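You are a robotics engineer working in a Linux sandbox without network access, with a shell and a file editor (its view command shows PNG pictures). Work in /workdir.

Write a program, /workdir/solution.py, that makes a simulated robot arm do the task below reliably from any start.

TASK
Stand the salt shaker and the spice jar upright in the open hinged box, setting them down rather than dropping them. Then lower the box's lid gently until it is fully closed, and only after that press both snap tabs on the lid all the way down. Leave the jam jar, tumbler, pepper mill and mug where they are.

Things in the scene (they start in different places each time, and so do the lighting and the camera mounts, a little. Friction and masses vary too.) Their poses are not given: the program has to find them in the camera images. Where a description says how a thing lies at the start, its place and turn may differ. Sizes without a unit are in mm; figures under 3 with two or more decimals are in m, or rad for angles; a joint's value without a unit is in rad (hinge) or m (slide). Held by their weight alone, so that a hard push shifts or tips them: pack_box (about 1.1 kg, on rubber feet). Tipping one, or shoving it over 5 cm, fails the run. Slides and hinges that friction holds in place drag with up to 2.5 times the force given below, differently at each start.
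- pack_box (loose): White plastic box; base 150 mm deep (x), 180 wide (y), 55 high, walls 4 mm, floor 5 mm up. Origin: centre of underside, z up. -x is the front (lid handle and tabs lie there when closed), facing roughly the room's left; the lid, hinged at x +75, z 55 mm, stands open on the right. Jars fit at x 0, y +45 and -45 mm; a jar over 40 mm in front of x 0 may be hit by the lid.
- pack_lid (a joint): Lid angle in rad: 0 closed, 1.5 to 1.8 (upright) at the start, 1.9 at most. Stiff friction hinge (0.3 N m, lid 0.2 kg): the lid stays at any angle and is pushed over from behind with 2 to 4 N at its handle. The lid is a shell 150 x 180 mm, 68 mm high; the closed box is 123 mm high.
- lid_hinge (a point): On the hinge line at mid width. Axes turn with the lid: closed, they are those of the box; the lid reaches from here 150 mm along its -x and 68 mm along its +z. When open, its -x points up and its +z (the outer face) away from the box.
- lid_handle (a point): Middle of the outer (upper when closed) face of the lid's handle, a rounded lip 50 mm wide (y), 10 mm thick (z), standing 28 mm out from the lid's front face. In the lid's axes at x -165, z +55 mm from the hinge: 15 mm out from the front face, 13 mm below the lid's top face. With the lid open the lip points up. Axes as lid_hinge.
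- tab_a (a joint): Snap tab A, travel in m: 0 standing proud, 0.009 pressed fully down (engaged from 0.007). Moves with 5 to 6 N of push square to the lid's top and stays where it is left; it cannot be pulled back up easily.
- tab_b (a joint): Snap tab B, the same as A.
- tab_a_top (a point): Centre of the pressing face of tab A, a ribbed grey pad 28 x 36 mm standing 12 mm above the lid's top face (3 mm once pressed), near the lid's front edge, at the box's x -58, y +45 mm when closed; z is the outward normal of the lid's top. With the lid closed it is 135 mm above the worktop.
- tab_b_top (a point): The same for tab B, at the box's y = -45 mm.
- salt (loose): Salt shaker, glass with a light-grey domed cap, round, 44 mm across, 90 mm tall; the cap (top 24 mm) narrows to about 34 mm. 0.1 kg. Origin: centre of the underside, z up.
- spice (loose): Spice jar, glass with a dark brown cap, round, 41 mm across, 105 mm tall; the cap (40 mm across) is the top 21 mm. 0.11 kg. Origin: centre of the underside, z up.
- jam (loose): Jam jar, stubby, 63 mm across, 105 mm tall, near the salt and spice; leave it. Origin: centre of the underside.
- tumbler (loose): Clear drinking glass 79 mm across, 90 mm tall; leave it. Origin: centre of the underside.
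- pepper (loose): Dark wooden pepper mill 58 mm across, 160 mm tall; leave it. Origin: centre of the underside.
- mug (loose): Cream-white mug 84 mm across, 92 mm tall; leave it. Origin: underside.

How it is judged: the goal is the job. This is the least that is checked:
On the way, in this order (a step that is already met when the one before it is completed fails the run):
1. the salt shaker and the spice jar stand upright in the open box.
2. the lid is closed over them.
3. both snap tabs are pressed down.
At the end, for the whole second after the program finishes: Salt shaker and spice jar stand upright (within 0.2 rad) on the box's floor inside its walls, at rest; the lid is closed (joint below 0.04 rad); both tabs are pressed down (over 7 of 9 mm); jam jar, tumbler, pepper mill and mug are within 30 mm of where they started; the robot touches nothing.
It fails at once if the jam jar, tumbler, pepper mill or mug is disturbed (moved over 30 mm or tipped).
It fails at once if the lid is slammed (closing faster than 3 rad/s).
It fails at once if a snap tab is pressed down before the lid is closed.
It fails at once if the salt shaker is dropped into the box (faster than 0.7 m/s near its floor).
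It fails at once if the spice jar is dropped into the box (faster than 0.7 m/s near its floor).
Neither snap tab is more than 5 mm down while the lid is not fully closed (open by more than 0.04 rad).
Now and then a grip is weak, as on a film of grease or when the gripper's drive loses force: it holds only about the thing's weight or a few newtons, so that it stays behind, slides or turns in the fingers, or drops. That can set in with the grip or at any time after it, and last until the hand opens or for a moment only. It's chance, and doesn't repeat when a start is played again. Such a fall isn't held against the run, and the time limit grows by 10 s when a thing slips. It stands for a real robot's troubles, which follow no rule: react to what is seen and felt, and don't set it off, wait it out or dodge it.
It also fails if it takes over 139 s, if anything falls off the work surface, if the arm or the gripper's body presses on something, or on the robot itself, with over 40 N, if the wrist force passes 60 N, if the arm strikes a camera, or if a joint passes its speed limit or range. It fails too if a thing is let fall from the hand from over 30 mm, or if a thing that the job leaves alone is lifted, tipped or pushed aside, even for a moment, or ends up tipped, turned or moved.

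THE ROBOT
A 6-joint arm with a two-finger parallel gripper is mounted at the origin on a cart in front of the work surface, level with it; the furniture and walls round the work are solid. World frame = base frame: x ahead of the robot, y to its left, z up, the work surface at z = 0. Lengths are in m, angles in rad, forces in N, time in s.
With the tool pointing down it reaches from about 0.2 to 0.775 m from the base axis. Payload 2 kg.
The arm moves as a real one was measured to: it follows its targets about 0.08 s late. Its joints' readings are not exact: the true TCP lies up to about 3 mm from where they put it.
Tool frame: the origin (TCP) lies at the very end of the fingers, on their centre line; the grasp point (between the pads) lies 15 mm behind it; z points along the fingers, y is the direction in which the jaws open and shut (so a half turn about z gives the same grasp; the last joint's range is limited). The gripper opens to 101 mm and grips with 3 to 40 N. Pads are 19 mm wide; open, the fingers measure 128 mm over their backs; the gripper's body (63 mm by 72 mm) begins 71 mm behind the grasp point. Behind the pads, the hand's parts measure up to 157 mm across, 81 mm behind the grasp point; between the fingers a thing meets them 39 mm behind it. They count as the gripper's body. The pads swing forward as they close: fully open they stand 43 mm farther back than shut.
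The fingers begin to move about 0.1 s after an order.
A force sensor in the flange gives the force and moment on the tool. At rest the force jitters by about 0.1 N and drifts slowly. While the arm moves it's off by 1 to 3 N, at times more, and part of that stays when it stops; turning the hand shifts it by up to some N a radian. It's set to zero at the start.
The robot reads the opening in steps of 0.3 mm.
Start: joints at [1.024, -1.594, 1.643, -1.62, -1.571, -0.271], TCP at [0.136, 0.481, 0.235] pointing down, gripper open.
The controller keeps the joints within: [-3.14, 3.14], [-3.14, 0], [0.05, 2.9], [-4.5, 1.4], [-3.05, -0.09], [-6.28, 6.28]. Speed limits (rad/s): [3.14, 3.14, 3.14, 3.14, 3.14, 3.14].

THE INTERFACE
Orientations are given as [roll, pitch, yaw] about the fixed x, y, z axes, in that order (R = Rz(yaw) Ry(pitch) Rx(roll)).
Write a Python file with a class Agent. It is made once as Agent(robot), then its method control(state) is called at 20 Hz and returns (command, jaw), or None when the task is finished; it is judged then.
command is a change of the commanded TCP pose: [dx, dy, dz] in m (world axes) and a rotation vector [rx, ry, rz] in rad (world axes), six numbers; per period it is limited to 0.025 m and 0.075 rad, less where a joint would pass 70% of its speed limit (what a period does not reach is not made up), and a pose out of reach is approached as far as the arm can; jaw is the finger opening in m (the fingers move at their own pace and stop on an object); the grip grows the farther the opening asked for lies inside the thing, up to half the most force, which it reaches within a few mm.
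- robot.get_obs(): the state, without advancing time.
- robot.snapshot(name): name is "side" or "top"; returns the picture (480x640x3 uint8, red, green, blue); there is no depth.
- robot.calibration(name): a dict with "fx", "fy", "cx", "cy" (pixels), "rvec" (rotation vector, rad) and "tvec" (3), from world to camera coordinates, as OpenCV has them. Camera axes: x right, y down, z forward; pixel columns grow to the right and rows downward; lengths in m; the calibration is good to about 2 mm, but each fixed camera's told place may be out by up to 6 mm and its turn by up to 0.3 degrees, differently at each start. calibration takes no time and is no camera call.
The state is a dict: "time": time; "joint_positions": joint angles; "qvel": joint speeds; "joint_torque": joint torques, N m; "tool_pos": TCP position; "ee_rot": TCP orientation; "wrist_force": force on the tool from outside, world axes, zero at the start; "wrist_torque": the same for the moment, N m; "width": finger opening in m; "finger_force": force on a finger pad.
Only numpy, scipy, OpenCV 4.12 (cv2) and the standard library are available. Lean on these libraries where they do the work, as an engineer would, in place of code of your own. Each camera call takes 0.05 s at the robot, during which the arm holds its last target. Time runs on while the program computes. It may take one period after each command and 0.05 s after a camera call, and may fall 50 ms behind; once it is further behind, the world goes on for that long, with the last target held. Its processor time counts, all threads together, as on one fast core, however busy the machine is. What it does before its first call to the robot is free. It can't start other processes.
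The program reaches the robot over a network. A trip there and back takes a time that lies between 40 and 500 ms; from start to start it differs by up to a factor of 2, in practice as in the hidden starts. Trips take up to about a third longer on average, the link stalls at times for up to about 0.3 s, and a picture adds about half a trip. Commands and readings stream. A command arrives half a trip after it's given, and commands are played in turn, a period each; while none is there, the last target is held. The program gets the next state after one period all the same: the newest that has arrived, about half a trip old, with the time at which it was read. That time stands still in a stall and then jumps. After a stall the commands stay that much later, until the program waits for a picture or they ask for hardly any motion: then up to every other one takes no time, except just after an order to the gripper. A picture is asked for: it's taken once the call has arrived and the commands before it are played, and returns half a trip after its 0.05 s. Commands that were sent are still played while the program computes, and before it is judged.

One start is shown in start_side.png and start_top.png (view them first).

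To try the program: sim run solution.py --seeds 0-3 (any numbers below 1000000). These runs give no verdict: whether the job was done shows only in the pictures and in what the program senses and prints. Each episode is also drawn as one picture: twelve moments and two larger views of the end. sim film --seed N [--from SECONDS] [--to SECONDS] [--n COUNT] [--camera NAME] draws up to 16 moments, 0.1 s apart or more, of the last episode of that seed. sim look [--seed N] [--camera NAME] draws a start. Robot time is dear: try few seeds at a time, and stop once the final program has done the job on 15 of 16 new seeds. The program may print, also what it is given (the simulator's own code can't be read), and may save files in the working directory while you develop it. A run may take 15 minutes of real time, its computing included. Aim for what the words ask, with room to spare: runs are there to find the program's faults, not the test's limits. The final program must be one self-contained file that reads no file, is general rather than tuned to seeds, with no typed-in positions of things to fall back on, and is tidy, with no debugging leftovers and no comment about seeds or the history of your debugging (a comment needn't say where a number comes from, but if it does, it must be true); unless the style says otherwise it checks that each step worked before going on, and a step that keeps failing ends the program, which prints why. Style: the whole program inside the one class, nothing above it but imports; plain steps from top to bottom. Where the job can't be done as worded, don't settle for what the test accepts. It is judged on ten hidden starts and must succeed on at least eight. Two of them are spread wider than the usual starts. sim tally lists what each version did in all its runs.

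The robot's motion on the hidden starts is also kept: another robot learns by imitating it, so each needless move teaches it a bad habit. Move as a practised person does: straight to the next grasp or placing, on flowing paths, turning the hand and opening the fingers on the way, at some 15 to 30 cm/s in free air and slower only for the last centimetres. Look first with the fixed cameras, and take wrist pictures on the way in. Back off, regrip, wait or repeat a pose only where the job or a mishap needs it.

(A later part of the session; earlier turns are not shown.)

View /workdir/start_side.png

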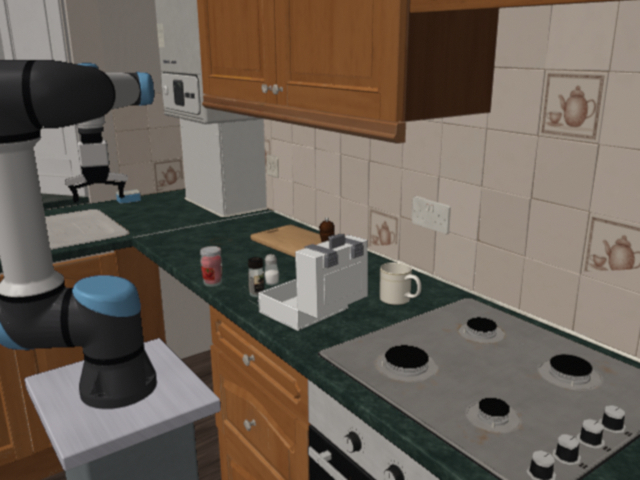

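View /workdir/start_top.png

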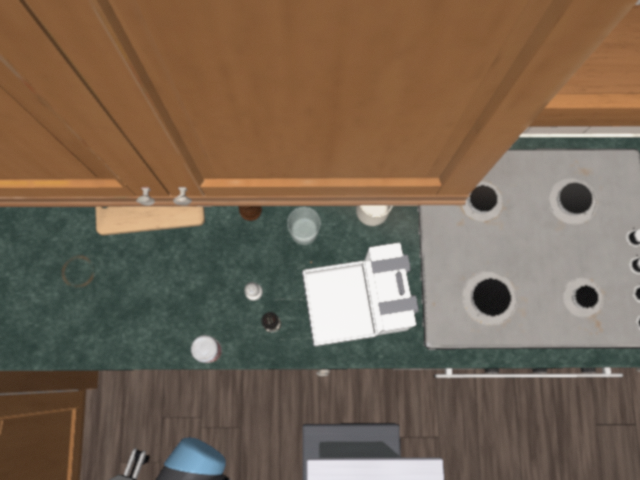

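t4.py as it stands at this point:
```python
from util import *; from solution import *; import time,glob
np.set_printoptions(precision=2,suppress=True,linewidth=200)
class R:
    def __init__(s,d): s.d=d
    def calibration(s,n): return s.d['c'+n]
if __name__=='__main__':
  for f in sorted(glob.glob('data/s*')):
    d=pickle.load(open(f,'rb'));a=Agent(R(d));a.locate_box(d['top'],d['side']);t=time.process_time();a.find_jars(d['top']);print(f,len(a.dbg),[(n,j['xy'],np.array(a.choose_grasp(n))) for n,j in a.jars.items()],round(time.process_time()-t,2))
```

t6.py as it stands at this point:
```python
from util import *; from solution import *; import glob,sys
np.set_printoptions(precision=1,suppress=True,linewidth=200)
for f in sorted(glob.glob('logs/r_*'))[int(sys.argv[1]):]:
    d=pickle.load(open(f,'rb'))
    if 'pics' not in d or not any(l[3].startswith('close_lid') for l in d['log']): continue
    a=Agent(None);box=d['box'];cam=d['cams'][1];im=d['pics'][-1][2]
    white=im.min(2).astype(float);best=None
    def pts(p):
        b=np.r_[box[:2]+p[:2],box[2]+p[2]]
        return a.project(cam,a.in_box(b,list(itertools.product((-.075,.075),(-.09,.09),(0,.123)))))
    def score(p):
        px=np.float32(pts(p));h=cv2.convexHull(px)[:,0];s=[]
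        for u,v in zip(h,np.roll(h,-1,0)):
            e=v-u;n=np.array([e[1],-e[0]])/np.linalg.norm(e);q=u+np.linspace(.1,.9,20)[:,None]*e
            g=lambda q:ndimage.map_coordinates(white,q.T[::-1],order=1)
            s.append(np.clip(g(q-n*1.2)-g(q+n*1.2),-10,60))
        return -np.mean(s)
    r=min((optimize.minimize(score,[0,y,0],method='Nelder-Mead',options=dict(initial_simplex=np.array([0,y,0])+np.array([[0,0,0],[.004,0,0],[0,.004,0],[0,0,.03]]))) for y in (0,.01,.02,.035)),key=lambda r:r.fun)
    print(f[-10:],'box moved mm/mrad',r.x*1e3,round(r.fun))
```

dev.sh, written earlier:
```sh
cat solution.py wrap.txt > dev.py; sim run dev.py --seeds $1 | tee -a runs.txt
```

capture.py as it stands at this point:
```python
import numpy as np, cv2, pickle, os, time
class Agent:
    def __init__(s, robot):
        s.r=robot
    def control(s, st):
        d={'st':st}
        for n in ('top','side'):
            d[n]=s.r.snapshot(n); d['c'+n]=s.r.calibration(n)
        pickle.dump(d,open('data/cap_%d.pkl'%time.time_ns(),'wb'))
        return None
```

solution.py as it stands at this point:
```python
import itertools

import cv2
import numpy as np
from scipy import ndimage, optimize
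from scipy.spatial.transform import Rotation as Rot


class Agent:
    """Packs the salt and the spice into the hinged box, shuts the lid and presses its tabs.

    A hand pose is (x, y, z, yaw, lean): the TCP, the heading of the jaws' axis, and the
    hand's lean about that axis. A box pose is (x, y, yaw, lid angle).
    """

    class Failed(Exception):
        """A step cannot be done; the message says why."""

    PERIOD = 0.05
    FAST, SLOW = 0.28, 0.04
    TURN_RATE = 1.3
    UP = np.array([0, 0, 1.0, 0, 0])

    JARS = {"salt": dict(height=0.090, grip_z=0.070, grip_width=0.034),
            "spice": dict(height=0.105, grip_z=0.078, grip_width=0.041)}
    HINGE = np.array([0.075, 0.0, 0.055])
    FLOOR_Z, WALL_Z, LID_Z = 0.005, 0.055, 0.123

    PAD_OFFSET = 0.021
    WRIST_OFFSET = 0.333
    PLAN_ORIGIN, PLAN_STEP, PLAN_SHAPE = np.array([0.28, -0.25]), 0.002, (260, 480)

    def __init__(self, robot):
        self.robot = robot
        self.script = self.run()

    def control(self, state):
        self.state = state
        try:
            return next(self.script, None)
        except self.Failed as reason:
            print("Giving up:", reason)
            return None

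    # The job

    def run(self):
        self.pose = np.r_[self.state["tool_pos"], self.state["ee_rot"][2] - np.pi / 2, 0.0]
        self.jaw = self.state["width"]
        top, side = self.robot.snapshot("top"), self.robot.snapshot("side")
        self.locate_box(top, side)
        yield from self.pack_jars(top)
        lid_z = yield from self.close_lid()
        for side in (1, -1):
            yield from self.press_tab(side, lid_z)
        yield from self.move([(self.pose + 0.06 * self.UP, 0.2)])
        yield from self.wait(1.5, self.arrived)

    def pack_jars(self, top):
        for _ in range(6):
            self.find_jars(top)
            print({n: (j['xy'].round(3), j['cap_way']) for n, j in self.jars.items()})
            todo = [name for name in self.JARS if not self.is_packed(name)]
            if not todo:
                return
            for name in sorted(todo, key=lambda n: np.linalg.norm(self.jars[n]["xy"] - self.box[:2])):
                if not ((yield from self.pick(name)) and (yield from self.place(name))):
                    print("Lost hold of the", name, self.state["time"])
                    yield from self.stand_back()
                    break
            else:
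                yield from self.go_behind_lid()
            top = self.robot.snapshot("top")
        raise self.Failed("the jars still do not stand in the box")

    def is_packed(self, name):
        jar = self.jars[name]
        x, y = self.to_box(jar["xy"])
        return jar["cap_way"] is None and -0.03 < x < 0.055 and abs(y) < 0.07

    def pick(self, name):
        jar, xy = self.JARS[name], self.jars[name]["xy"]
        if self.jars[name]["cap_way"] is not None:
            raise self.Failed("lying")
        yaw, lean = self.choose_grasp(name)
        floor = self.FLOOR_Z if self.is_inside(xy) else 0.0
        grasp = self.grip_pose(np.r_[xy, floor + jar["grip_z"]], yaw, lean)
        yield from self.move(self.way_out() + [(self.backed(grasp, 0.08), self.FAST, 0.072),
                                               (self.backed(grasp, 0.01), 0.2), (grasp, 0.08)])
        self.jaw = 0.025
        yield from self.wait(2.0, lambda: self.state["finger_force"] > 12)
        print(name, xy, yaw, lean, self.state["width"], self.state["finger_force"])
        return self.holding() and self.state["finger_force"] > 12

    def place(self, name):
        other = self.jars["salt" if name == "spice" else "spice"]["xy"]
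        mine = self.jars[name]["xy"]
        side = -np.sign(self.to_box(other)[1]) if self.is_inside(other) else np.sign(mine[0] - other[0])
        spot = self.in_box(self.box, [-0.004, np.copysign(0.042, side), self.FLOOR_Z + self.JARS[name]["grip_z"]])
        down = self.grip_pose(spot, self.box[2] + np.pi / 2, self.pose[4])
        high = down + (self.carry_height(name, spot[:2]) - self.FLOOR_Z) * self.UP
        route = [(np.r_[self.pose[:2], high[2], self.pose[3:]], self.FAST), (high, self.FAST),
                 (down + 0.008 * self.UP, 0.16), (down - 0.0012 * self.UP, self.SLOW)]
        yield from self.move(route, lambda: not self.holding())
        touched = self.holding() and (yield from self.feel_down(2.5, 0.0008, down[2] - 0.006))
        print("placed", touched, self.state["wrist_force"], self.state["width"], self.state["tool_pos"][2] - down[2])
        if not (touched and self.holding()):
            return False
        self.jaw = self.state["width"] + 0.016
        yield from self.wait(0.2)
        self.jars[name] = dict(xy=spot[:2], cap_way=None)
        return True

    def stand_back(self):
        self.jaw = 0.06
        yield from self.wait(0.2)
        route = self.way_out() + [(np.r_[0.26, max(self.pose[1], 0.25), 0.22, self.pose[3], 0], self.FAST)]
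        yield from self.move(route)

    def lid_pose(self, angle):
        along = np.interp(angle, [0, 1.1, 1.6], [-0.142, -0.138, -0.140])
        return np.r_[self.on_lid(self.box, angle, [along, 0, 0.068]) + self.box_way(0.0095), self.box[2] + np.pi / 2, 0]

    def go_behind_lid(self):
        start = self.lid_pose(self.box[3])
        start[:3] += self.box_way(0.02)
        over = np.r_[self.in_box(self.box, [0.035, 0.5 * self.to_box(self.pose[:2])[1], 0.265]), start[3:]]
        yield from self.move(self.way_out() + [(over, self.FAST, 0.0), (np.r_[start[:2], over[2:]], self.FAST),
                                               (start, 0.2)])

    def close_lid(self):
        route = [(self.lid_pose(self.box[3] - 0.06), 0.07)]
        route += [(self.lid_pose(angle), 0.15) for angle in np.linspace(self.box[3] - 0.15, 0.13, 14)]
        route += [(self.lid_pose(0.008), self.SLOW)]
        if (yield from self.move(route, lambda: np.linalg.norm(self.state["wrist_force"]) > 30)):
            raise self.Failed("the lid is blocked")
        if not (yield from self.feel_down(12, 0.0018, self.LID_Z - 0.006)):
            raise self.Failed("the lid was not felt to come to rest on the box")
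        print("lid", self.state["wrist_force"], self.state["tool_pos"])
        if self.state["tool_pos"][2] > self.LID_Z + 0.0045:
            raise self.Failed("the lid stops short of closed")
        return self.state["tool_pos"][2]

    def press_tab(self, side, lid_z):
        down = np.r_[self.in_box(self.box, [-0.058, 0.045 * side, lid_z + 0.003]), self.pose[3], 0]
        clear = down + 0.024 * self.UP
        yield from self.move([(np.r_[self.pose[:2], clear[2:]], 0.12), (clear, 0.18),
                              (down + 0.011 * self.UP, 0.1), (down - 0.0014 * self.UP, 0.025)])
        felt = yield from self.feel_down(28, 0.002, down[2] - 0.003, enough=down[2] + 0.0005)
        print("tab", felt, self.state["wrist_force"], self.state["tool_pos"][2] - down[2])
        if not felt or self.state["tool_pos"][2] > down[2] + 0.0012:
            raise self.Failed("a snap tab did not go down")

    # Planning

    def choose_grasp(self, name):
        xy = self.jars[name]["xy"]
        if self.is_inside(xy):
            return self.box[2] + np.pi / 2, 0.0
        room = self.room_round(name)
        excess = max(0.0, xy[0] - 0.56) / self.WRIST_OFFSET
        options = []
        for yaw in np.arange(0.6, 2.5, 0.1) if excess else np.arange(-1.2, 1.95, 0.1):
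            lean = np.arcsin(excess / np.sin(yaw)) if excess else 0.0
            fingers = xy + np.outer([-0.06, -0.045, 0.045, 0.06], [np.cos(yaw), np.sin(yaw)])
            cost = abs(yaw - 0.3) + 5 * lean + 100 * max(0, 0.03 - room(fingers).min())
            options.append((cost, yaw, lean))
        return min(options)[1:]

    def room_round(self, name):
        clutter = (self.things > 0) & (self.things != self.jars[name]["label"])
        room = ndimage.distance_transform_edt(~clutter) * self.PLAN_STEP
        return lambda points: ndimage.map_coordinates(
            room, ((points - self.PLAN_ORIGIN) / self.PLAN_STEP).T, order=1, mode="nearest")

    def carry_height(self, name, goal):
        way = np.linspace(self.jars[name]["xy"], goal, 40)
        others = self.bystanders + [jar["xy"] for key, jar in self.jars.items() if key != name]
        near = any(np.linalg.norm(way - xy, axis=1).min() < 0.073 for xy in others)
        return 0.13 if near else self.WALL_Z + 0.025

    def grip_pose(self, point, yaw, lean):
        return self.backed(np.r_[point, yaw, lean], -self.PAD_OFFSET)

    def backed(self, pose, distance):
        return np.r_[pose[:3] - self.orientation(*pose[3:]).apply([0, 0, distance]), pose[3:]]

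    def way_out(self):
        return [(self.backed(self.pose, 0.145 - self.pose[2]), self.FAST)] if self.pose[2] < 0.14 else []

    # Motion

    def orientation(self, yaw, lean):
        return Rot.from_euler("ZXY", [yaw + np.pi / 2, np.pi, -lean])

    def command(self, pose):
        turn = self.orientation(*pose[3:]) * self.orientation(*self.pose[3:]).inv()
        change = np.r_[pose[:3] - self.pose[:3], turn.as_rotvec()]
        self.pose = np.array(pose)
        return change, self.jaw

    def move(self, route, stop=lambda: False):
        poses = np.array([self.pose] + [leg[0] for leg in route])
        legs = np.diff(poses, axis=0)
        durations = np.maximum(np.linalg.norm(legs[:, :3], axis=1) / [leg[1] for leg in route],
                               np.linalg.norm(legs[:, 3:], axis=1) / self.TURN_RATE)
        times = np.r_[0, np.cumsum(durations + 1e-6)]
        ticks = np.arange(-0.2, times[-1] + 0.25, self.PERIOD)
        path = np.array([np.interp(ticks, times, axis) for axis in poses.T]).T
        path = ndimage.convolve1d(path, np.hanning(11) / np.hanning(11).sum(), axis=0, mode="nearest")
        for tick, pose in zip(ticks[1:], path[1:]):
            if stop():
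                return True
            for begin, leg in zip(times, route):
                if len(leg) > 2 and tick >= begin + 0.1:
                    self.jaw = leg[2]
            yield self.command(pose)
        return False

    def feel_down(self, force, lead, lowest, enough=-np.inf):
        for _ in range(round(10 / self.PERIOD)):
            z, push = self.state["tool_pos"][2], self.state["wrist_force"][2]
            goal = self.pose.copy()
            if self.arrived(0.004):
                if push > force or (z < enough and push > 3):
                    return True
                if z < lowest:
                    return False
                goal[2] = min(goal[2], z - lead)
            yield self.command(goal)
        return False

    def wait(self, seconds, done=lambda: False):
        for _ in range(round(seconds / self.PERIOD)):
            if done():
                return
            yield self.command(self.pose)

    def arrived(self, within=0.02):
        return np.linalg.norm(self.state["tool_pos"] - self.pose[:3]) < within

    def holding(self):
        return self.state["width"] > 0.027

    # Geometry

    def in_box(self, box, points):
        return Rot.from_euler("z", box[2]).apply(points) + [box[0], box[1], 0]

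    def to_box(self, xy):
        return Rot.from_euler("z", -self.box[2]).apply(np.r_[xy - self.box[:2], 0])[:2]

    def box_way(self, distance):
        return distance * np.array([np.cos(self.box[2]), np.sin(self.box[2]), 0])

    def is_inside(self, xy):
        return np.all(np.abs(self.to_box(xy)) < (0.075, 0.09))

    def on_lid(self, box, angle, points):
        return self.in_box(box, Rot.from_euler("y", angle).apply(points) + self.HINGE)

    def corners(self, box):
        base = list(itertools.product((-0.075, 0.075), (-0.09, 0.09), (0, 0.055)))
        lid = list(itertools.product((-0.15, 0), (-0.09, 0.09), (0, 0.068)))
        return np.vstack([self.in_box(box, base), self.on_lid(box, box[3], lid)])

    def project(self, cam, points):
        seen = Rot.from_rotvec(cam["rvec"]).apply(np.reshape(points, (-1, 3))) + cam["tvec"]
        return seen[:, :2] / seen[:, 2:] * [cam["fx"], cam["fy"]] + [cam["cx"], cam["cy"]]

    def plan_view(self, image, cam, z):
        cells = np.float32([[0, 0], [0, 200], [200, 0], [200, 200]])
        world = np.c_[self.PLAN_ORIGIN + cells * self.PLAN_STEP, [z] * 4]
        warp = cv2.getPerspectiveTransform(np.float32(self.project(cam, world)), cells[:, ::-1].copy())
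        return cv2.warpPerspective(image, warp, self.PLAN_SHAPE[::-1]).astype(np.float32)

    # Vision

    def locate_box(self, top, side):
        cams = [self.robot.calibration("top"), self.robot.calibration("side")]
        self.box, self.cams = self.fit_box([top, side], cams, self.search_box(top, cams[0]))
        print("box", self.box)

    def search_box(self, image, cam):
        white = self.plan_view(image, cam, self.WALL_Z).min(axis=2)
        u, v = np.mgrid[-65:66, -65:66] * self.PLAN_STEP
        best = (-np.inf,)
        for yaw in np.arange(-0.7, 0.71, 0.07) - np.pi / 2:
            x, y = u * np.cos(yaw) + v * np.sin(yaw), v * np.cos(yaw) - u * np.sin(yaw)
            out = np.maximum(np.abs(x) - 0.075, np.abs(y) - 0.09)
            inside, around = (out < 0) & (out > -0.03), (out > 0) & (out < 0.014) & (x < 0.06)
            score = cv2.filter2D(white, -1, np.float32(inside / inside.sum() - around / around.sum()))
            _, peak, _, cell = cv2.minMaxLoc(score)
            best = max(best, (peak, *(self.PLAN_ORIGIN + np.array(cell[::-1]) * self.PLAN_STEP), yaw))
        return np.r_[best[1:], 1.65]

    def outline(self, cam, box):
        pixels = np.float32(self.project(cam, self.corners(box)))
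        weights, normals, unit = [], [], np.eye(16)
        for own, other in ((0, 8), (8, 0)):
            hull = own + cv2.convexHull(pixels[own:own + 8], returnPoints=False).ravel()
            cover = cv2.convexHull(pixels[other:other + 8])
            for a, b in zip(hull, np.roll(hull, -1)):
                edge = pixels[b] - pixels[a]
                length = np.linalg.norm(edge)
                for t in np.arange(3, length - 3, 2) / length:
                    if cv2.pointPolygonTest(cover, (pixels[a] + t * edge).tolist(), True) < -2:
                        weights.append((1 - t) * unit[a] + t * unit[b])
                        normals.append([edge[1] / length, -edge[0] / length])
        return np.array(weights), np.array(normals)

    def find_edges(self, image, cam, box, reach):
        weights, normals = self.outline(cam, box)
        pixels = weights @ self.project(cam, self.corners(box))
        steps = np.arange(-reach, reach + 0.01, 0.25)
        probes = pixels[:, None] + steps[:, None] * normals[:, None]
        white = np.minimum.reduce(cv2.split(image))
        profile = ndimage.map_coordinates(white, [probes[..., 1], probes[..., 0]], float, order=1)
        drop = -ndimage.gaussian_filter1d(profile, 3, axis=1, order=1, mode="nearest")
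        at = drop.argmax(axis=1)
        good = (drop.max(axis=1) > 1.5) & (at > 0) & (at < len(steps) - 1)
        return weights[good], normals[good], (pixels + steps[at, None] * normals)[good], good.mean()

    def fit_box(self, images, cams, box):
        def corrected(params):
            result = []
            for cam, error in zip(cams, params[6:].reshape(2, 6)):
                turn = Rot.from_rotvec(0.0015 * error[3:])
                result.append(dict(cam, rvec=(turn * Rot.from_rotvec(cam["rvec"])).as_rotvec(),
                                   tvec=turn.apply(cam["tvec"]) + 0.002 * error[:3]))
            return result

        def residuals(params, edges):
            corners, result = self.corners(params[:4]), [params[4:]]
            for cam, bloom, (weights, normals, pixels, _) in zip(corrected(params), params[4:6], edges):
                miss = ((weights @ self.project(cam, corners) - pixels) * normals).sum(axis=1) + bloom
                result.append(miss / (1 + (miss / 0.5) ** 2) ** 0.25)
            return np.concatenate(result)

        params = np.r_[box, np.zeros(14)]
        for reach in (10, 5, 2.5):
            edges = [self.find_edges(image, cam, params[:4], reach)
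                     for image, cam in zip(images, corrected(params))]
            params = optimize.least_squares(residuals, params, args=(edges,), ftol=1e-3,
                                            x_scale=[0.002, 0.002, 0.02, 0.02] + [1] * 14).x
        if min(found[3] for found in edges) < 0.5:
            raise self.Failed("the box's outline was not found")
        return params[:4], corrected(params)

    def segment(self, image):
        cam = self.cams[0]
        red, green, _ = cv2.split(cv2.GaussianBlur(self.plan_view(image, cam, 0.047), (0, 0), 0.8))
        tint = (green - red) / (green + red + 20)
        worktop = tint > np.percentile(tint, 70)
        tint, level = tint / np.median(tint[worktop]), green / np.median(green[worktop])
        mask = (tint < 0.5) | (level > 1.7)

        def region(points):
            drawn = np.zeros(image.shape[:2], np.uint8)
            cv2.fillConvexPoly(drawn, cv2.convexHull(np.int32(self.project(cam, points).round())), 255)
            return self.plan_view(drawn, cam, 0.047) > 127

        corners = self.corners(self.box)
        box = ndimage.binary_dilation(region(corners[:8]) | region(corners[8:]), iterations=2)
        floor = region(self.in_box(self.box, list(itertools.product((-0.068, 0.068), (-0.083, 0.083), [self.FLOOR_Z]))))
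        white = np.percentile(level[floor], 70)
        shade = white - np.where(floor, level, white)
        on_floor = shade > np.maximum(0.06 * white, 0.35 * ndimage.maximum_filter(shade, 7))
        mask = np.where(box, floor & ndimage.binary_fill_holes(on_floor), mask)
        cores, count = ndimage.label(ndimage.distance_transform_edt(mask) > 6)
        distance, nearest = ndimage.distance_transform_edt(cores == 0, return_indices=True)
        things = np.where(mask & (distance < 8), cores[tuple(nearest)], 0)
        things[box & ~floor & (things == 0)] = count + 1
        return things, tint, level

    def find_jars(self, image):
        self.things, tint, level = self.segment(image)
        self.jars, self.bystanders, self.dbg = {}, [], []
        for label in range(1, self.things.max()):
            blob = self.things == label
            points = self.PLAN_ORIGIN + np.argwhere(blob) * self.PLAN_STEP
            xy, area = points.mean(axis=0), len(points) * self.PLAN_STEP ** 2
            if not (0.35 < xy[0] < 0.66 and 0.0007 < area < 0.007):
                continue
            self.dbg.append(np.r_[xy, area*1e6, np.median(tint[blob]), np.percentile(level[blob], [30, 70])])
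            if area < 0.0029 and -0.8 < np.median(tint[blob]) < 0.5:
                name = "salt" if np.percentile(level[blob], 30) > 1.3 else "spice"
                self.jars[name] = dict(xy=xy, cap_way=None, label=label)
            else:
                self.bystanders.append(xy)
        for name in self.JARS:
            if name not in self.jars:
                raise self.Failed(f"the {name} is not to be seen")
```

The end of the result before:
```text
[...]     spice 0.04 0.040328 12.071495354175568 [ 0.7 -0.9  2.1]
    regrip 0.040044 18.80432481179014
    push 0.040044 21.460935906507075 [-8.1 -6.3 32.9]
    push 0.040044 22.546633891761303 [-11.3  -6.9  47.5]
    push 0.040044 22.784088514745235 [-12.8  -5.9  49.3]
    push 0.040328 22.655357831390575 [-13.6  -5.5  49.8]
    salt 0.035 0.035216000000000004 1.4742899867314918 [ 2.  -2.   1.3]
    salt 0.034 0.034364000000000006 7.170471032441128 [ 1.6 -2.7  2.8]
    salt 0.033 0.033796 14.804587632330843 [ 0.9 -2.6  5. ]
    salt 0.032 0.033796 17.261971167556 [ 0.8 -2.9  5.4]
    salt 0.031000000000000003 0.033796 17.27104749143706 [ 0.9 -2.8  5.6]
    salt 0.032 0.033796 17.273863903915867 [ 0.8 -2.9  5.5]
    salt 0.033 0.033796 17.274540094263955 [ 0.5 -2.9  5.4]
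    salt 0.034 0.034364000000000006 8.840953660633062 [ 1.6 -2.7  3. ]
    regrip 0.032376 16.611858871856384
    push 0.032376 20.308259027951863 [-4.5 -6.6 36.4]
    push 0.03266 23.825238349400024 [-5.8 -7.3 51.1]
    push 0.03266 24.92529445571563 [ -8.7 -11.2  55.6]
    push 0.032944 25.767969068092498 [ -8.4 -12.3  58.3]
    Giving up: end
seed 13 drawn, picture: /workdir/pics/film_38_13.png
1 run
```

```bash
cd /workdir; cat > solution.py <<'E'
import itertools

import cv2
import numpy as np
from scipy import ndimage, optimize
from scipy.spatial.transform import Rotation as Rot


class Agent:
    """Stands the salt and the spice in the hinged box, closes the lid and presses its tabs.

    A hand pose is (x, y, z, yaw, lean): the TCP, the heading of the jaws' axis, and the hand's
    lean about that axis. The box's pose is (x, y, yaw, lid angle). The steps are generators
    that yield one command per control period. Readings trail the commands by about half a
    second, so contacts are approached to a known height and only then felt for.
    """

    class Failed(Exception):
        """A step cannot be done; the message says why."""

    PERIOD = 0.05
    FAST = 0.28                    # m/s in free air
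    TURN_RATE = 1.3                # rad/s
    UP = np.array([0, 0, 1.0, 0, 0])
    PAD_OFFSET = 0.021             # from the pads' middle to the TCP, with a jar between them
    WRIST_OFFSET = 0.333           # from the TCP to the wrist's centre
    CUPBOARD_X, KNOBS_X = 0.58, 0.555   # the wrist's centre stays short of these

    # grip_z is the height on the jar at which it is held, jaw the opening that grips it firmly.
    JARS = {"salt": dict(height=0.090, grip_z=0.070, jaw=0.031),
            "spice": dict(height=0.105, grip_z=0.078, jaw=0.038)}
    LYING_Z = 0.026                # height of the pads' middle for a jar on its side
    HINGE = np.array([0.075, 0.0, 0.055])
    FLOOR_Z, WALL_Z, HANDLE_Z, PRESSED_TAB_Z = 0.005, 0.055, 0.110, 0.126

    # The top picture is resampled to a plan of the worktop: rows along x, columns along y.
    PLAN_ORIGIN, PLAN_STEP, PLAN_SHAPE = np.array([0.28, -0.25]), 0.002, (260, 480)
    PLAN_Z = 0.047                 # the middle of a standing jar
    WORK_X = (0.355, 0.66)         # the worktop between its front edge and the cupboard

    def __init__(self, robot):
        self.robot = robot
        self.jars = {}
        self.script = self.run()

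    def control(self, state):
        self.state = state
        try:
            return next(self.script, None)
        except self.Failed as reason:
            print("Giving up:", reason)
            return None

    # ---- The job ----

    def run(self):
        self.pose = np.r_[self.state["tool_pos"], self.state["ee_rot"][2] - np.pi / 2, 0.0]
        self.jaw = self.state["width"]
        top, side = self.robot.snapshot("top"), self.robot.snapshot("side")
        self.locate_box(top, side)
        self.find_jars(top)
        yield from self.pack_jars()
        handle_z = yield from self.close_lid()
        for tab_y in (0.045, -0.045):
            yield from self.press_tab(tab_y, handle_z + self.PRESSED_TAB_Z - self.HANDLE_Z)
        yield from self.move([(self.pose + 0.06 * self.UP, 0.2)])

    def pack_jars(self):
        """Ends with the hand behind the lid and both jars seen standing in the box."""
        for _ in range(7):
            todo = [name for name in self.JARS if not self.is_packed(name)]
            for name in sorted(todo, key=lambda name: np.linalg.norm(self.jars[name]["xy"] - self.box[:2])):
                if not (yield from self.pack(name)):
                    yield from self.look_again()
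                    break
            else:
                yield from self.go_behind_lid()
                self.find_jars(self.robot.snapshot("top"))
                if all(self.is_packed(name) for name in self.JARS):
                    return
                print("A jar does not stand in its place.")
                yield from self.look_again()
        raise self.Failed("the jars still do not stand in the box after several tries")

    def pack(self, name):
        """Returns whether the jar was set down in the box."""
        jar, size = self.jars[name], self.JARS[name]
        if jar["heading"] is None:
            grip = np.r_[jar["xy"], self.ground(jar["xy"]) + size["grip_z"]]
            if not (yield from self.pick(name, self.grip_pose(grip, *self.choose_grasp(name)))):
                return False
            return (yield from self.place(name, self.pose[4], doubt=0.0))

        # A toppled jar is taken with the hand leaning 45 degrees over its cap; leaning
        # 45 degrees the other way then stands it up.
        print(f"The {name} lies on its side.")
        if not self.can_stand_up(self.room_round(name), jar["xy"], jar["heading"]):
            yield from self.lay_ready(name)
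            return False
        grip = np.r_[jar["xy"] + (size["grip_z"] - size["height"] / 2) * self.way(jar["heading"]), self.LYING_Z]
        if not (yield from self.pick(name, self.grip_pose(grip, jar["heading"] + np.pi / 2, -np.pi / 4))):
            return False
        aloft = [min(grip[0], 0.46), max(grip[1], self.box[1] + 0.25), 0.22]
        yield from self.move([(self.pose + 0.18 * self.UP, 0.2),
                              (self.grip_pose(aloft, self.box[2] + np.pi / 2, np.pi / 4), 0.2)], self.lost)
        return (yield from self.place(name, np.pi / 4, doubt=0.012))

    def pick(self, name, grasp, opening=0.072):
        above = self.backed(grasp, max(0.08, 0.13 - grasp[2]))
        yield from self.move(self.way_out() + [(above, self.FAST, opening),
                                               (self.backed(grasp, 0.01), 0.2), (grasp, 0.08)])
        self.jaw = self.JARS[name]["jaw"]
        gripped = yield from self.wait(1.8, lambda: self.state["finger_force"] > 10)
        yield from self.wait(self.PERIOD)
        self.held_width = self.state["width"]
        if not gripped or self.held_width > 0.048:
            print(f"No firm grip on the {name}.")
            return False
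        return True

    def place(self, name, lean, doubt):
        """Carries the held jar to its side of the box; doubt is how much lower it may hang."""
        other = next(jar["xy"] for key, jar in self.jars.items() if key != name)
        side = -self.to_box(other)[1] if self.is_inside(other) else self.jars[name]["xy"][0] - other[0]
        spot = self.in_box(self.box, [-0.004, np.copysign(0.042, side), self.FLOOR_Z + self.JARS[name]["grip_z"]])
        down = self.grip_pose(spot, self.box[2] + np.pi / 2, lean)
        high = down + (self.carry_height(name, spot[:2]) + doubt - self.FLOOR_Z) * self.UP
        if not (yield from self.set_down(name, high, down, doubt)):
            return False
        self.jars[name] = dict(xy=spot[:2], heading=None, label=0)
        return True

    def set_down(self, name, high, down, doubt):
        """Carries the jar by way of pose high to pose down, and lets go once it is felt to rest."""
        route = [(np.r_[self.pose[:2], max(self.pose[2], high[2]), self.pose[3:]], self.FAST), (high, self.FAST)]
        if doubt:
            route += [(down + doubt * self.UP, 0.12)]
        else:
            # An eased grip gives way if the jar has slid down unnoticed and lands early.
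            route += [(down + 0.024 * self.UP, 0.18), (down + 0.006 * self.UP, 0.08, self.held_width + 0.00015),
                      (down - 0.001 * self.UP, 0.04)]

        def slid():
            return self.state["width"] < self.held_width - 0.0007

        def landing():
            return np.linalg.norm(self.pose[:3] - down[:3]) < 0.04

        yield from self.move(route, lambda: self.lost() or (slid() and landing()))
        lead = 0.002 if doubt or slid() else 0.0008
        if not (yield from self.feel_down(2.5, lead, down[2] - doubt - 0.005, self.lost)):
            print(f"The {name} has slipped from the fingers.")
            return False
        self.jaw = self.held_width + 0.016
        yield from self.wait(0.2)
        return True

    def lay_ready(self, name):
        """Moves a toppled jar to a free place, its cap to the left, where it can be stood up."""
        jar, room = self.jars[name], self.room_round(name)
        across = self.way(jar["heading"] + np.pi / 2)
        grips = [jar["xy"] + along * self.way(jar["heading"]) for along in (0, 0.012, -0.012, 0.024, -0.024)]
        gaps = [room(grip + np.outer([-0.037, 0.037], across)).min() for grip in grips]
        grip, gap = max(zip(grips, gaps), key=lambda option: min(option[1], 0.02))
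        if gap < 0.008:
            raise self.Failed(f"the {name} has toppled where the fingers have no room beside it")
        heading = np.pi / 2 + 0.2
        spots = [np.array(xy) for xy in itertools.product(np.arange(0.42, 0.53, 0.02), np.arange(0.2, 0.56, 0.02))]
        spots = [xy for xy in spots if self.can_stand_up(room, xy, heading, margin=0.012)]
        if not spots:
            raise self.Failed(f"there is no free place to stand the {name} up")
        spot = min(spots, key=lambda xy: np.linalg.norm(xy - jar["xy"]))
        spot = spot + (grip - jar["xy"]) @ self.way(jar["heading"]) * self.way(heading)
        turn = (heading - jar["heading"] + np.pi) % (2 * np.pi) - np.pi
        yaw = (jar["heading"] + turn / 2) % np.pi - np.pi / 2 - turn / 2
        grasp = self.grip_pose(np.r_[grip, self.ground(grip) + self.LYING_Z], yaw, 0)
        if (yield from self.pick(name, grasp, opening=0.052 + min(gap, 0.018))):
            down = self.grip_pose(np.r_[spot, self.LYING_Z], yaw + turn, 0)
            yield from self.set_down(name, down + 0.13 * self.UP, down, doubt=0.003)

    def look_again(self):
        """After a mishap: draws the hand out of the view and waits for the jars to lie still."""
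        self.jaw = max(self.jaw, min(self.state["width"] + 0.02, 0.07))
        yield from self.wait(0.2)
        route = self.way_out()
        if self.to_box(self.pose[:2])[0] > self.HINGE[0]:
            route += [(np.r_[self.pose[:2], 0.28, self.pose[3:]], self.FAST),
                      (np.r_[self.box[:2], 0.28, self.pose[3:]], self.FAST)]
        yield from self.move(route + [(np.r_[0.26, max(self.pose[1], 0.27), 0.22, 0.3, 0], self.FAST)])
        for _ in range(12):
            before = self.jars
            self.find_jars(self.robot.snapshot("top"))
            if all(np.linalg.norm(self.jars[name]["xy"] - before[name]["xy"]) < 0.002 or self.is_packed(name)
                   for name in self.JARS):
                return
            yield from self.wait(0.2)

    def go_behind_lid(self):
        start = self.lid_pose(self.box[3], back=0.02)
        over = np.r_[self.in_box(self.box, [0.035, 0, 0.268]), start[3:]]
        yield from self.move(self.way_out() + [(over, self.FAST, 0.0), (np.r_[start[:2], over[2:]], self.FAST),
                                               (start, 0.2)])

    def close_lid(self):
        """Pushes the handle round the hinge with shut fingers; returns the TCP's height on it."""
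        route = [(self.lid_pose(angle), 0.17) for angle in np.linspace(self.box[3], 0.12, 16)]
        route += [(self.lid_pose(0.007), 0.04)]
        if (yield from self.move(route, lambda: np.linalg.norm(self.state["wrist_force"]) > 28)):
            raise self.Failed("the lid is blocked")
        if not (yield from self.feel_down(8, 0.0015, self.HANDLE_Z - 0.006)):
            raise self.Failed("the lid was not felt to come to rest on the box")
        if self.state["tool_pos"][2] > self.HANDLE_Z + 0.005:
            raise self.Failed("the lid stops short of closed")
        return self.state["tool_pos"][2]

    def press_tab(self, tab_y, pressed_z):
        down = np.r_[self.in_box(self.box, [-0.058, tab_y, pressed_z]), self.pose[3:]]
        clear = down + 0.024 * self.UP

        def is_down():
            return self.state["tool_pos"][2] < pressed_z + 0.0008 and self.state["wrist_force"][2] > 3

        yield from self.move([(np.r_[self.pose[:2], clear[2:]], 0.16), (clear, 0.2),
                              (down + 0.011 * self.UP, 0.1), (down - 0.0012 * self.UP, 0.03)])
        yield from self.feel_down(28, 0.002, pressed_z - 0.003, lambda: self.arrived() and is_down())
        if not is_down():
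            raise self.Failed("a snap tab did not go down")

    # ---- Planning ----

    def is_packed(self, name):
        x, y = self.to_box(self.jars[name]["xy"])
        return self.jars[name]["heading"] is None and -0.034 < x < 0.06 and 0.012 < abs(y) < 0.08

    def choose_grasp(self, name):
        """Yaw and lean for a standing jar: little turning, room for the fingers, wrist clear of the cupboard."""
        xy, room = self.jars[name]["xy"], self.room_round(name)
        if self.is_inside(xy):
            return self.box[2] + np.pi / 2, 0.0
        excess = max(0.0, xy[0] - self.KNOBS_X) / self.WRIST_OFFSET
        options = []
        for yaw in np.arange(0.6, 2.5, 0.1) if excess else np.arange(-1.2, 1.95, 0.1):
            lean = np.arcsin(excess / np.sin(yaw)) if excess else 0.0
            gap = room(xy + np.outer([-0.06, -0.045, 0.045, 0.06], self.way(yaw))).min()
            options.append((abs(yaw - 0.3) + 5 * lean + 100 * max(0, 0.03 - gap), yaw, lean))
        return min(options)[1:]

    def can_stand_up(self, room, xy, heading, margin=0.0):
        """Whether the hand can lean in over the cap of a jar lying at xy."""
        lane = room(xy + np.outer([-0.03, 0.02, 0.06, 0.1, 0.15], self.way(heading)))
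        return 1.3 < heading < 2.2 and xy[0] < 0.54 and np.all(lane > np.add([0.03, 0.058, 0.062, 0.06, 0.04], margin))

    def room_round(self, name):
        """A function giving the distance from points to everything but the named jar."""
        clutter = (self.things > 0) & (self.things != self.jars[name]["label"])
        room = ndimage.distance_transform_edt(~clutter) * self.PLAN_STEP
        return lambda points: ndimage.map_coordinates(
            room, ((points - self.PLAN_ORIGIN) / self.PLAN_STEP).T, order=1, mode="nearest")

    def carry_height(self, name, goal):
        """Height for the jar's underside: over the box's wall, or over a jar that is in the way."""
        way = np.linspace(self.jars[name]["xy"], goal, 40)
        others = self.bystanders + [jar["xy"] for key, jar in self.jars.items() if key != name]
        blocked = any(np.linalg.norm(way - xy, axis=1).min() < 0.073 for xy in others)
        return 0.135 if blocked else self.WALL_Z + 0.03

    def lid_pose(self, angle, back=0.0):
        """The hand with its fingers' front edge on the handle.

        The edge works outwards as the lid comes down, so that the fingers clear the lid's front face.
        """
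        out = np.interp(angle, [0.1, 0.4, 0.7, 0.9], [0.031, 0.028, 0.024, 0.020])
        edge = self.on_lid(self.box, angle, [-0.15 - out, 0, 0.055])
        return np.r_[edge[:2] + (0.0095 + back) * self.way(self.box[2]), edge[2], self.box[2] + np.pi / 2, 0]

    def grip_pose(self, point, yaw, lean):
        return self.backed(np.r_[point, yaw, lean], -self.PAD_OFFSET)

    def backed(self, pose, distance):
        return np.r_[pose[:3] - self.orientation(pose).apply([0, 0, distance]), pose[3:]]

    def way_out(self):
        """The leg, if one is needed, that draws the fingers back to above the jars."""
        rise = 0.145 - self.pose[2]
        return [(self.backed(self.pose, rise / np.cos(self.pose[4])), self.FAST)] if rise > 0.005 else []

    # ---- Motion ----

    def move(self, route, stop=lambda: False):
        """Follows legs of (pose, speed[, jaw]) with rounded corners; returns whether stop() ended it."""
        poses = np.array([self.pose] + [leg[0] for leg in route])
        legs = np.diff(poses, axis=0)
        durations = np.maximum(np.linalg.norm(legs[:, :3], axis=1) / [leg[1] for leg in route],
                               np.linalg.norm(legs[:, 3:], axis=1) / self.TURN_RATE)
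        times = np.r_[0, np.cumsum(durations + 1e-6)]
        ticks = np.arange(-0.15, times[-1] + 0.25, self.PERIOD)
        path = np.array([np.interp(ticks, times, axis) for axis in poses.T]).T
        path = ndimage.convolve1d(path, np.hanning(11) / np.hanning(11).sum(), axis=0, mode="nearest")
        for tick, pose in zip(ticks, path):
            if stop():
                return True
            for begin, leg in zip(times, route):
                if len(leg) > 2 and tick >= begin:
                    self.jaw = leg[2]
            yield self.command(pose)
        return False

    def feel_down(self, force, lead, lowest, stop=lambda: False):
        """Lowers the hand until it is pushed back with the given force; returns whether it was.

        The target is never more than lead below the height last read, which bounds the force.
        """
        for _ in range(round(15 / self.PERIOD)):
            if stop():
                return False
            goal = self.pose.copy()
            if self.arrived():
                if self.state["wrist_force"][2] > force:
                    return True
                if self.state["tool_pos"][2] < lowest:
                    return False
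                goal[2] = min(goal[2], self.state["tool_pos"][2] - lead)
            yield self.command(goal)
        return False

    def wait(self, seconds, done=lambda: False):
        for _ in range(round(seconds / self.PERIOD)):
            if done():
                return True
            yield self.command(self.pose)
        return False

    def command(self, pose):
        turn = self.ducked(pose) * self.ducked(self.pose).inv()
        change = np.r_[pose[:3] - self.pose[:3], turn.as_rotvec()]
        self.pose = np.array(pose)
        return change, self.jaw

    def orientation(self, pose):
        return Rot.from_euler("ZXY", [pose[3] + np.pi / 2, np.pi, -pose[4]])

    def ducked(self, pose):
        """The pose's orientation, tipped back if the wrist would come too near the cupboard."""
        excess = max(0.0, self.backed(pose, self.WRIST_OFFSET)[0] - self.CUPBOARD_X)
        return Rot.from_euler("y", -excess / self.WRIST_OFFSET) * self.orientation(pose)

    def arrived(self):
        return np.linalg.norm(self.state["tool_pos"] - self.pose[:3]) < 0.005

    def lost(self):
        return self.state["finger_force"] < 0.2 and self.state["width"] < self.jaw + 0.0005

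    # ---- Geometry ----

    def way(self, heading):
        return np.array([np.cos(heading), np.sin(heading)])

    def in_box(self, box, points):
        return Rot.from_euler("z", box[2]).apply(points) + [box[0], box[1], 0]

    def on_lid(self, box, angle, points):
        return self.in_box(box, Rot.from_euler("y", angle).apply(points) + self.HINGE)

    def to_box(self, xy):
        return Rot.from_euler("z", -self.box[2]).apply(np.r_[xy - self.box[:2], 0])[:2]

    def is_inside(self, xy):
        return np.all(np.abs(self.to_box(xy)) < (0.075, 0.09))

    def ground(self, xy):
        return self.FLOOR_Z if self.is_inside(xy) else 0.0

    def corners(self, box):
        """The eight corners of the base, then those of the lid."""
        base = list(itertools.product((-0.075, 0.075), (-0.09, 0.09), (0, self.WALL_Z)))
        lid = list(itertools.product((-0.15, 0), (-0.09, 0.09), (0, 0.068)))
        return np.vstack([self.in_box(box, base), self.on_lid(box, box[3], lid)])

    def project(self, cam, points):
        seen = Rot.from_rotvec(cam["rvec"]).apply(points) + cam["tvec"]
        return seen[:, :2] / seen[:, 2:] * [cam["fx"], cam["fy"]] + [cam["cx"], cam["cy"]]

    def plan_view(self, image, cam, z):
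        cells = np.float32([[0, 0], [0, 200], [200, 0], [200, 200]])
        world = np.c_[self.PLAN_ORIGIN + cells * self.PLAN_STEP, [z] * 4]
        warp = cv2.getPerspectiveTransform(np.float32(self.project(cam, world)), cells[:, ::-1].copy())
        return cv2.warpPerspective(image, warp, self.PLAN_SHAPE[::-1]).astype(np.float32)

    # ---- Finding the box ----

    def locate_box(self, top, side):
        """Fits the box's outline in both pictures at once, and with it the cameras' small errors."""
        told = [self.robot.calibration("top"), self.robot.calibration("side")]

        # The unknowns: the box's pose, each picture's edge bloom, each camera's shift and turn.
        def cameras(unknowns):
            result = []
            for cam, error in zip(told, unknowns[6:].reshape(2, 6)):
                turn = Rot.from_rotvec(0.0015 * error[3:])
                result.append(dict(cam, rvec=(turn * Rot.from_rotvec(cam["rvec"])).as_rotvec(),
                                   tvec=turn.apply(cam["tvec"]) + 0.002 * error[:3]))
            return result

        def residuals(unknowns, edges):
            corners, result = self.corners(unknowns[:4]), [unknowns[4:]]
            for cam, bloom, (weights, normals, pixels, _) in zip(cameras(unknowns), unknowns[4:6], edges):
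                miss = ((weights @ self.project(cam, corners) - pixels) * normals).sum(axis=1) + bloom
                result.append(miss / (1 + (miss / 0.5) ** 2) ** 0.25)
            return np.concatenate(result)

        unknowns = np.r_[self.search_box(top, told[0]), 1.65, np.zeros(14)]
        for reach in (12, 8, 5, 2.5):
            edges = [self.find_edges(image, cam, unknowns[:4], reach)
                     for image, cam in zip((top, side), cameras(unknowns))]
            unknowns = optimize.least_squares(residuals, unknowns, args=(edges,), ftol=1e-3,
                                              x_scale=[0.002, 0.002, 0.02, 0.02] + [1] * 14).x
        if min(share for *_, share in edges) < 0.5:
            raise self.Failed("the box's outline was not found")
        self.box, self.cams = unknowns[:4], cameras(unknowns)

    def search_box(self, image, cam):
        """Rough x, y and yaw: a white rectangle with darker ground in front and to both sides."""
        white = self.plan_view(image, cam, self.WALL_Z).min(axis=2)
        u, v = np.mgrid[-65:66, -65:66] * self.PLAN_STEP
        options = []
        for yaw in np.arange(-0.7, 0.71, 0.07) - np.pi / 2:
            x, y = u * np.cos(yaw) + v * np.sin(yaw), v * np.cos(yaw) - u * np.sin(yaw)
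            out = np.maximum(np.abs(x) - 0.075, np.abs(y) - 0.09)
            inside, around = (out < 0) & (out > -0.03), (out > 0) & (out < 0.014) & (x < 0.06)
            score = cv2.filter2D(white, -1, np.float32(inside / inside.sum() - around / around.sum()))
            _, peak, _, cell = cv2.minMaxLoc(score)
            options.append((peak, *(self.PLAN_ORIGIN + np.array(cell[::-1]) * self.PLAN_STEP), yaw))
        return max(options)[1:]

    def outline(self, cam, box):
        """Points on the box's silhouette, as weights of its corners, and their outward normals."""
        pixels = np.float32(self.project(cam, self.corners(box)))
        weights, normals, unit = [], [], np.eye(16)
        for own, other in ((0, 8), (8, 0)):
            hull = own + cv2.convexHull(pixels[own:own + 8], returnPoints=False).ravel()
            cover = cv2.convexHull(pixels[other:other + 8])
            for a, b in zip(hull, np.roll(hull, -1)):
                edge = pixels[b] - pixels[a]
                length = np.linalg.norm(edge)
                for t in np.arange(3, length - 3, 2) / length:
                    if cv2.pointPolygonTest(cover, (pixels[a] + t * edge).tolist(), True) < -2:
                        weights.append((1 - t) * unit[a] + t * unit[b])
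                        normals.append([edge[1] / length, -edge[0] / length])
        return np.array(weights), np.array(normals)

    def find_edges(self, image, cam, box, reach):
        """The light-to-dark edges within reach pixels of the outline, and the share of it that has one."""
        weights, normals = self.outline(cam, box)
        pixels = weights @ self.project(cam, self.corners(box))
        steps = np.arange(-reach, reach + 0.01, 0.25)
        probes = pixels[:, None] + steps[:, None] * normals[:, None]
        white = np.minimum.reduce(cv2.split(image))
        profile = ndimage.map_coordinates(white, [probes[..., 1], probes[..., 0]], float, order=1)
        drop = -ndimage.gaussian_filter1d(profile, 3, axis=1, order=1, mode="nearest")
        at = drop.argmax(axis=1)
        good = (drop.max(axis=1) > 1.5) & (at > 0) & (at < len(steps) - 1)
        return weights[good], normals[good], (pixels + steps[at, None] * normals)[good], good.mean()

    # ---- Finding the jars ----

    def segment(self, image):
        """Labels the things in the plan; also gives its greenness and brightness, the worktop's being 1."""
        cam = self.cams[0]

        def region(points):
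            drawn = np.zeros(image.shape[:2], np.uint8)
            cv2.fillConvexPoly(drawn, cv2.convexHull(np.int32(self.project(cam, points).round())), 255)
            return self.plan_view(drawn, cam, self.PLAN_Z) > 127

        red, green, _ = cv2.split(cv2.GaussianBlur(self.plan_view(image, cam, self.PLAN_Z), (0, 0), 0.8))
        tint = (green - red) / (green + red + 20)
        worktop = tint > np.percentile(tint, 70)
        tint, level = tint / np.median(tint[worktop]), green / np.median(green[worktop])
        on_worktop = (tint < 0.5) | (level > 1.7)
        on_worktop[:round((self.WORK_X[0] - self.PLAN_ORIGIN[0]) / self.PLAN_STEP)] = False

        corners = self.corners(self.box)
        box = ndimage.binary_dilation(region(corners[:8]) | region(corners[8:]), iterations=2)
        floor = region(self.in_box(self.box, list(itertools.product((-0.068, 0.068), (-0.083, 0.083), [self.FLOOR_Z]))))
        white = np.percentile(level[floor], 70)
        shade = np.where(floor, white - level, 0)
        on_floor = ndimage.binary_fill_holes(shade > np.maximum(0.06 * white, 0.35 * ndimage.maximum_filter(shade, 7)))

        # Growing each thing from its thick core parts things that touch and drops specks.
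        mask = np.where(box, on_floor, on_worktop)
        cores, count = ndimage.label(ndimage.distance_transform_edt(mask) > 6)
        distance, nearest = ndimage.distance_transform_edt(cores == 0, return_indices=True)
        things = np.where(mask & (distance < 8), cores[tuple(nearest)], 0)
        things[box & ~floor] = count + 1
        return things, tint, level

    def find_jars(self, image):
        """Sets each jar's place and, if it lies on its side, the heading of its cap."""
        self.things, tint, level = self.segment(image)
        found, self.bystanders, self.dbg = {}, [], []
        for label in range(1, self.things.max()):
            blob = self.things == label
            points = self.PLAN_ORIGIN + np.argwhere(blob) * self.PLAN_STEP
            xy = points.mean(axis=0)
            if not 250 < len(points) < 1800 or xy[0] > self.WORK_X[1]:
                continue
            axes = np.linalg.eigh(np.cov(points.T))[1]
            across, along = ((points - xy) @ axes).T
            self.dbg.append(np.r_[xy, len(points), np.ptp(across) * 1e3, np.ptp(along) * 1e3, np.median(tint[blob]), np.percentile(level[blob], [10, 30, 70])])
            if np.ptp(across) > 0.054 or not -0.8 < np.median(tint[blob]) < 0.5:
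                self.bystanders.append(xy)
                continue
            name = "spice" if np.percentile(level[blob], 15) < 1.2 else "salt"
            heading = None
            if np.ptp(along) > 0.078:
                ends = [along > along.max() - 0.02, along < along.min() + 0.02]
                cue = [level[blob][end].mean() if name == "spice" else end.sum() for end in ends]
                cap_way = axes[:, 1] * (1 if cue[0] < cue[1] else -1)
                heading = np.arctan2(cap_way[1], cap_way[0])
                eye = -Rot.from_rotvec(self.cams[0]["rvec"]).inv().apply(self.cams[0]["tvec"])
                middle = xy + axes[:, 1] * (along.max() + along.min()) / 2
                xy = eye[:2] + (middle - eye[:2]) * (eye[2] - 0.021) / (eye[2] - self.PLAN_Z)
            found[name] = dict(xy=xy, heading=heading, label=label)
        # The pale salt may not show on the white floor; it then is where it was felt to stand.
        if "salt" not in found and "salt" in self.jars and self.is_packed("salt"):
            found["salt"] = self.jars["salt"]
        for name in self.JARS:
            if name not in found:
                raise self.Failed(f"the {name} is not to be seen")
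        self.jars = found
E
python3 - <<'E'
s=open('wrap.txt').read()
s=s.replace("    def control(s, st):","""    def find_jars(s, im):
        _Base.find_jars(s,im); print('%.1f'%s.state['time'],{n:(j['xy'].round(3).tolist(),j['heading']) for n,j in s.jars.items()})
    def feel_down(s,*a):
        t=s.state['time']; r=yield from _Base.feel_down(s,*a); print('  feel',a[0],r,'%.1f-%.1f'%(t,s.state['time']),'z%.1f'%(s.state['tool_pos'][2]*1e3),s.state['wrist_force'].round(1),'w%.1f f%.1f'%(s.state['width']*1e3,s.state['finger_force'])); return r
    def control(s, st):""")
s=s.replace("        if out is None:\n","        if out is not None and hasattr(s,'inject'): out=s.inject(out,names)\n        if out is None:\n")
s=s.replace("s.a._pics.append((s.a.state['time'],n,im,s.r.calibration(n)));","s.a._pics.append((s.a.state['time'],n,im,s.r.calibration(n))); pickle.dump(dict(pics=s.a._pics,box=getattr(s.a,'box',None),cams=getattr(s.a,'cams',None),log=[]),open(s.a._f,'wb')) if len(s.a._pics)>2 else 0;")
open('wrap.txt','w').write(s)
E
cat > inj.txt <<'E'
    def inject(s,out,names):
        # dev only: let go of the first jar for a moment in mid carry
        if 'set_down' in names:
            s._k=getattr(s,'_k',0)+1
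            if TICK<=s._k<TICK+5: return out[0],0.05
        return out
E
python3 t4.py | tail -24; sh dev.sh 15,12,8 | grep -v drawn; python3 t6.py -3
```

```text
data/s000.pkl 3 [('salt', array([0.42, 0.2 ]), array([0.3, 0. ])), ('spice', array([0.58, 0.3 ]), array([0.6 , 0.12]))] 0.03
data/s001.pkl 3 [('spice', array([0.42, 0.27]), array([0.3, 0. ])), ('salt', array([0.43, 0.45]), array([0.3, 0. ]))] 0.03
data/s002.pkl 3 [('salt', array([0.44, 0.45]), array([0.3, 0. ])), ('spice', array([0.6 , 0.35]), array([0.7 , 0.19]))] 0.03
data/s003.pkl 3 [('spice', array([0.47, 0.4 ]), array([0.3, 0. ])), ('salt', array([0.57, 0.35]), array([0.6 , 0.08]))] 0.03
data/s004.pkl 3 [('salt', array([0.45, 0.25]), array([0.3, 0. ])), ('spice', array([0.57, 0.37]), array([0.6 , 0.06]))] 0.03
data/s005.pkl 3 [('salt', array([0.42, 0.44]), array([0.3, 0. ])), ('spice', array([0.42, 0.22]), array([0.3, 0. ]))] 0.03
data/s006.pkl 3 [('spice', array([0.43, 0.44]), array([0.3, 0. ])), ('salt', array([0.5, 0.3]), array([-0.1,  0. ]))] 0.03
data/s007.pkl 3 [('salt', array([0.48, 0.37]), array([0.3, 0. ])), ('spice', array([0.58, 0.28]), array([1. , 0.1]))] 0.03
data/s008.pkl 3 [('salt', array([0.4 , 0.25]), array([0.3, 0. ])), ('spice', array([0.46, 0.37]), array([0.6, 0. ]))] 0.03
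data/s009.pkl 3 [('salt', array([0.45, 0.43]), array([0.3, 0. ])), ('spice', array([0.56, 0.27]), array([0.6, 0. ]))] 0.03
data/s010.pkl 4 [('spice', array([0.53, 0.29]), array([0.2, 0. ])), ('salt', array([0.45, 0.45]), array([0.3, 0. ]))] 0.03
data/s011.pkl 3 [('spice', array([0.41, 0.31]), array([0.1, 0. ])), ('salt', array([0.51, 0.37]), array([0.2, 0. ]))] 0.03
data/s012.pkl 3 [('salt', array([0.4 , 0.21]), array([0.3, 0. ])), ('spice', array([0.56, 0.33]), array([0.6 , 0.04]))] 0.03
data/s013.pkl 3 [('salt', array([0.42, 0.3 ]), array([0.3, 0. ])), ('spice', array([0.47, 0.42]), array([0.3, 0. ]))] 0.03
data/s014.pkl 3 [('salt', array([0.46, 0.42]), array([0.3, 0. ])), ('spice', array([0.49, 0.3 ]), array([0.9, 0. ]))] 0.03
data/s015.pkl 3 [('salt', array([0.41, 0.4 ]), array([0.3, 0. ])), ('spice', array([0.48, 0.2 ]), array([0.3, 0. ]))] 0.03
data/s016.pkl 3 [('salt', array([0.47, 0.28]), array([0.1, 0. ])), ('spice', array([0.56, 0.34]), array([1.  , 0.02]))] 0.03
data/s017.pkl 3 [('spice', array([0.46, 0.23]), array([0.3, 0. ])), ('salt', array([0.5 , 0.35]), array([0.3, 0. ]))] 0.03
data/s018.pkl 3 [('spice', array([0.47, 0.28]), array([0.3, 0. ])), ('salt', array([0.51, 0.36]), array([0.3, 0. ]))] 0.03
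data/s019.pkl 3 [('salt', array([0.42, 0.3 ]), array([0.3, 0. ])), ('spice', array([0.54, 0.29]), array([0.3, 0. ]))] 0.03
data/s020.pkl 3 [('spice', array([0.41, 0.35]), array([0.3, 0. ])), ('salt', array([0.52, 0.29]), array([-0.3,  0. ]))] 0.03
data/s021.pkl 3 [('salt', array([0.46, 0.35]), array([0.3, 0. ])), ('spice', array([0.6 , 0.29]), array([0.8 , 0.18]))] 0.03
data/s022.pkl 3 [('spice', array([0.46, 0.25]), array([0.3, 0. ])), ('salt', array([0.53, 0.35]), array([0.3, 0. ]))] 0.03
data/s023.pkl 3 [('salt', array([0.43, 0.41]), array([0.3, 0. ])), ('spice', array([0.44, 0.27]), array([0.3, 0. ]))] 0.03
seed 15: ran (26.24 s, 0.23 s of it while the program computed)
  peaks (forces smoothed over 0.04 s; joint_speed as a share of its limit): {'wrist_N': 17.64, 'joint_speed': 0.3}
  printed:
    LOG logs/r_1799230344517562367.pkl
    0.0 {'salt': ([0.408, 0.403], None), 'spice': ([0.48, 0.196], None)}
      feel 2.5 True 6.4-6.8 z61.6 [-2.8  0.5  9.3] w40.6 f8.4
      feel 2.5 True 13.2-13.6 z53.2 [-1.6  0.7  4.6] w34.4 f8.9
    15.7 {'salt': ([0.488, 0.063], None), 'spice': ([0.575, 0.047], None)}
      feel 8 True 18.9-19.5 z111.4 [-3.  -2.5 10.1] w0.0 f4.7
      feel 28 False 21.0-21.3 z127.5 [-3.4  0.  12.9] w0.0 f6.2
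      feel 28 False 22.8-23.0 z127.6 [-1.8  0.9  6.3] w0.0 f2.8
seed 12: ran (25.2 s, 0.23 s of it while the program computed)
  peaks (forces smoothed over 0.04 s; joint_speed as a share of its limit): {'wrist_N': 17.7, 'joint_speed': 0.33}
  printed:
    LOG logs/r_1799230344469650823.pkl
    0.0 {'salt': ([0.403, 0.212], None), 'spice': ([0.562, 0.331], None)}
      feel 2.5 True 6.1-6.4 z53.6 [-1.9  1.2  8.8] w34.4 f10.6
      feel 2.5 True 11.8-12.5 z61.0 [-2.  -0.3  3.4] w40.6 f8.8
    14.7 {'salt': ([0.482, 0.092], None), 'spice': ([0.568, 0.078], None)}
      feel 8 True 17.9-18.5 z111.4 [-4.1 -1.5  8.4] w0.0 f3.9
      feel 28 False 20.0-20.3 z128.1 [-3.2 -0.  11.6] w0.0 f5.3
      feel 28 False 21.8-22.0 z127.4 [-2.5  0.2  7.8] w0.0 f3.7
seed 8: ran (27.97 s, 0.22 s of it while the program computed)
  peaks (forces smoothed over 0.04 s; joint_speed as a share of its limit): {'wrist_N': 21.37, 'joint_speed': 0.34}
  printed:
    LOG logs/r_1799230344488898077.pkl
    0.0 {'salt': ([0.446, 0.435], None), 'spice': ([0.555, 0.266], None)}
      feel 2.5 True 6.7-7.4 z61.0 [ 0.7 -0.3  3.2] w40.6 f8.9
      feel 2.5 True 14.1-15.0 z52.6 [-0.  -0.4  7.1] w34.4 f9.5
    17.1 {'salt': ([0.447, 0.069], None), 'spice': ([0.532, 0.077], None)}
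      feel 8 True 20.4-21.3 z110.9 [-4.4 -2.2 17.1] w0.0 f8.6
      feel 28 False 22.8-23.0 z127.6 [-1.4 -0.5  8.8] w0.0 f4.2
      feel 28 False 24.5-24.7 z127.2 [-0.3 -0.2  6.7] w0.0 f3.6
3 run
650823.pkl box moved mm/mrad [-1.6 -2.   1.4] -49
898077.pkl box moved mm/mrad [-0.9 -1.9 -3.7] -40
562367.pkl box moved mm/mrad [ 0.2 -0.   6.3] -55
```

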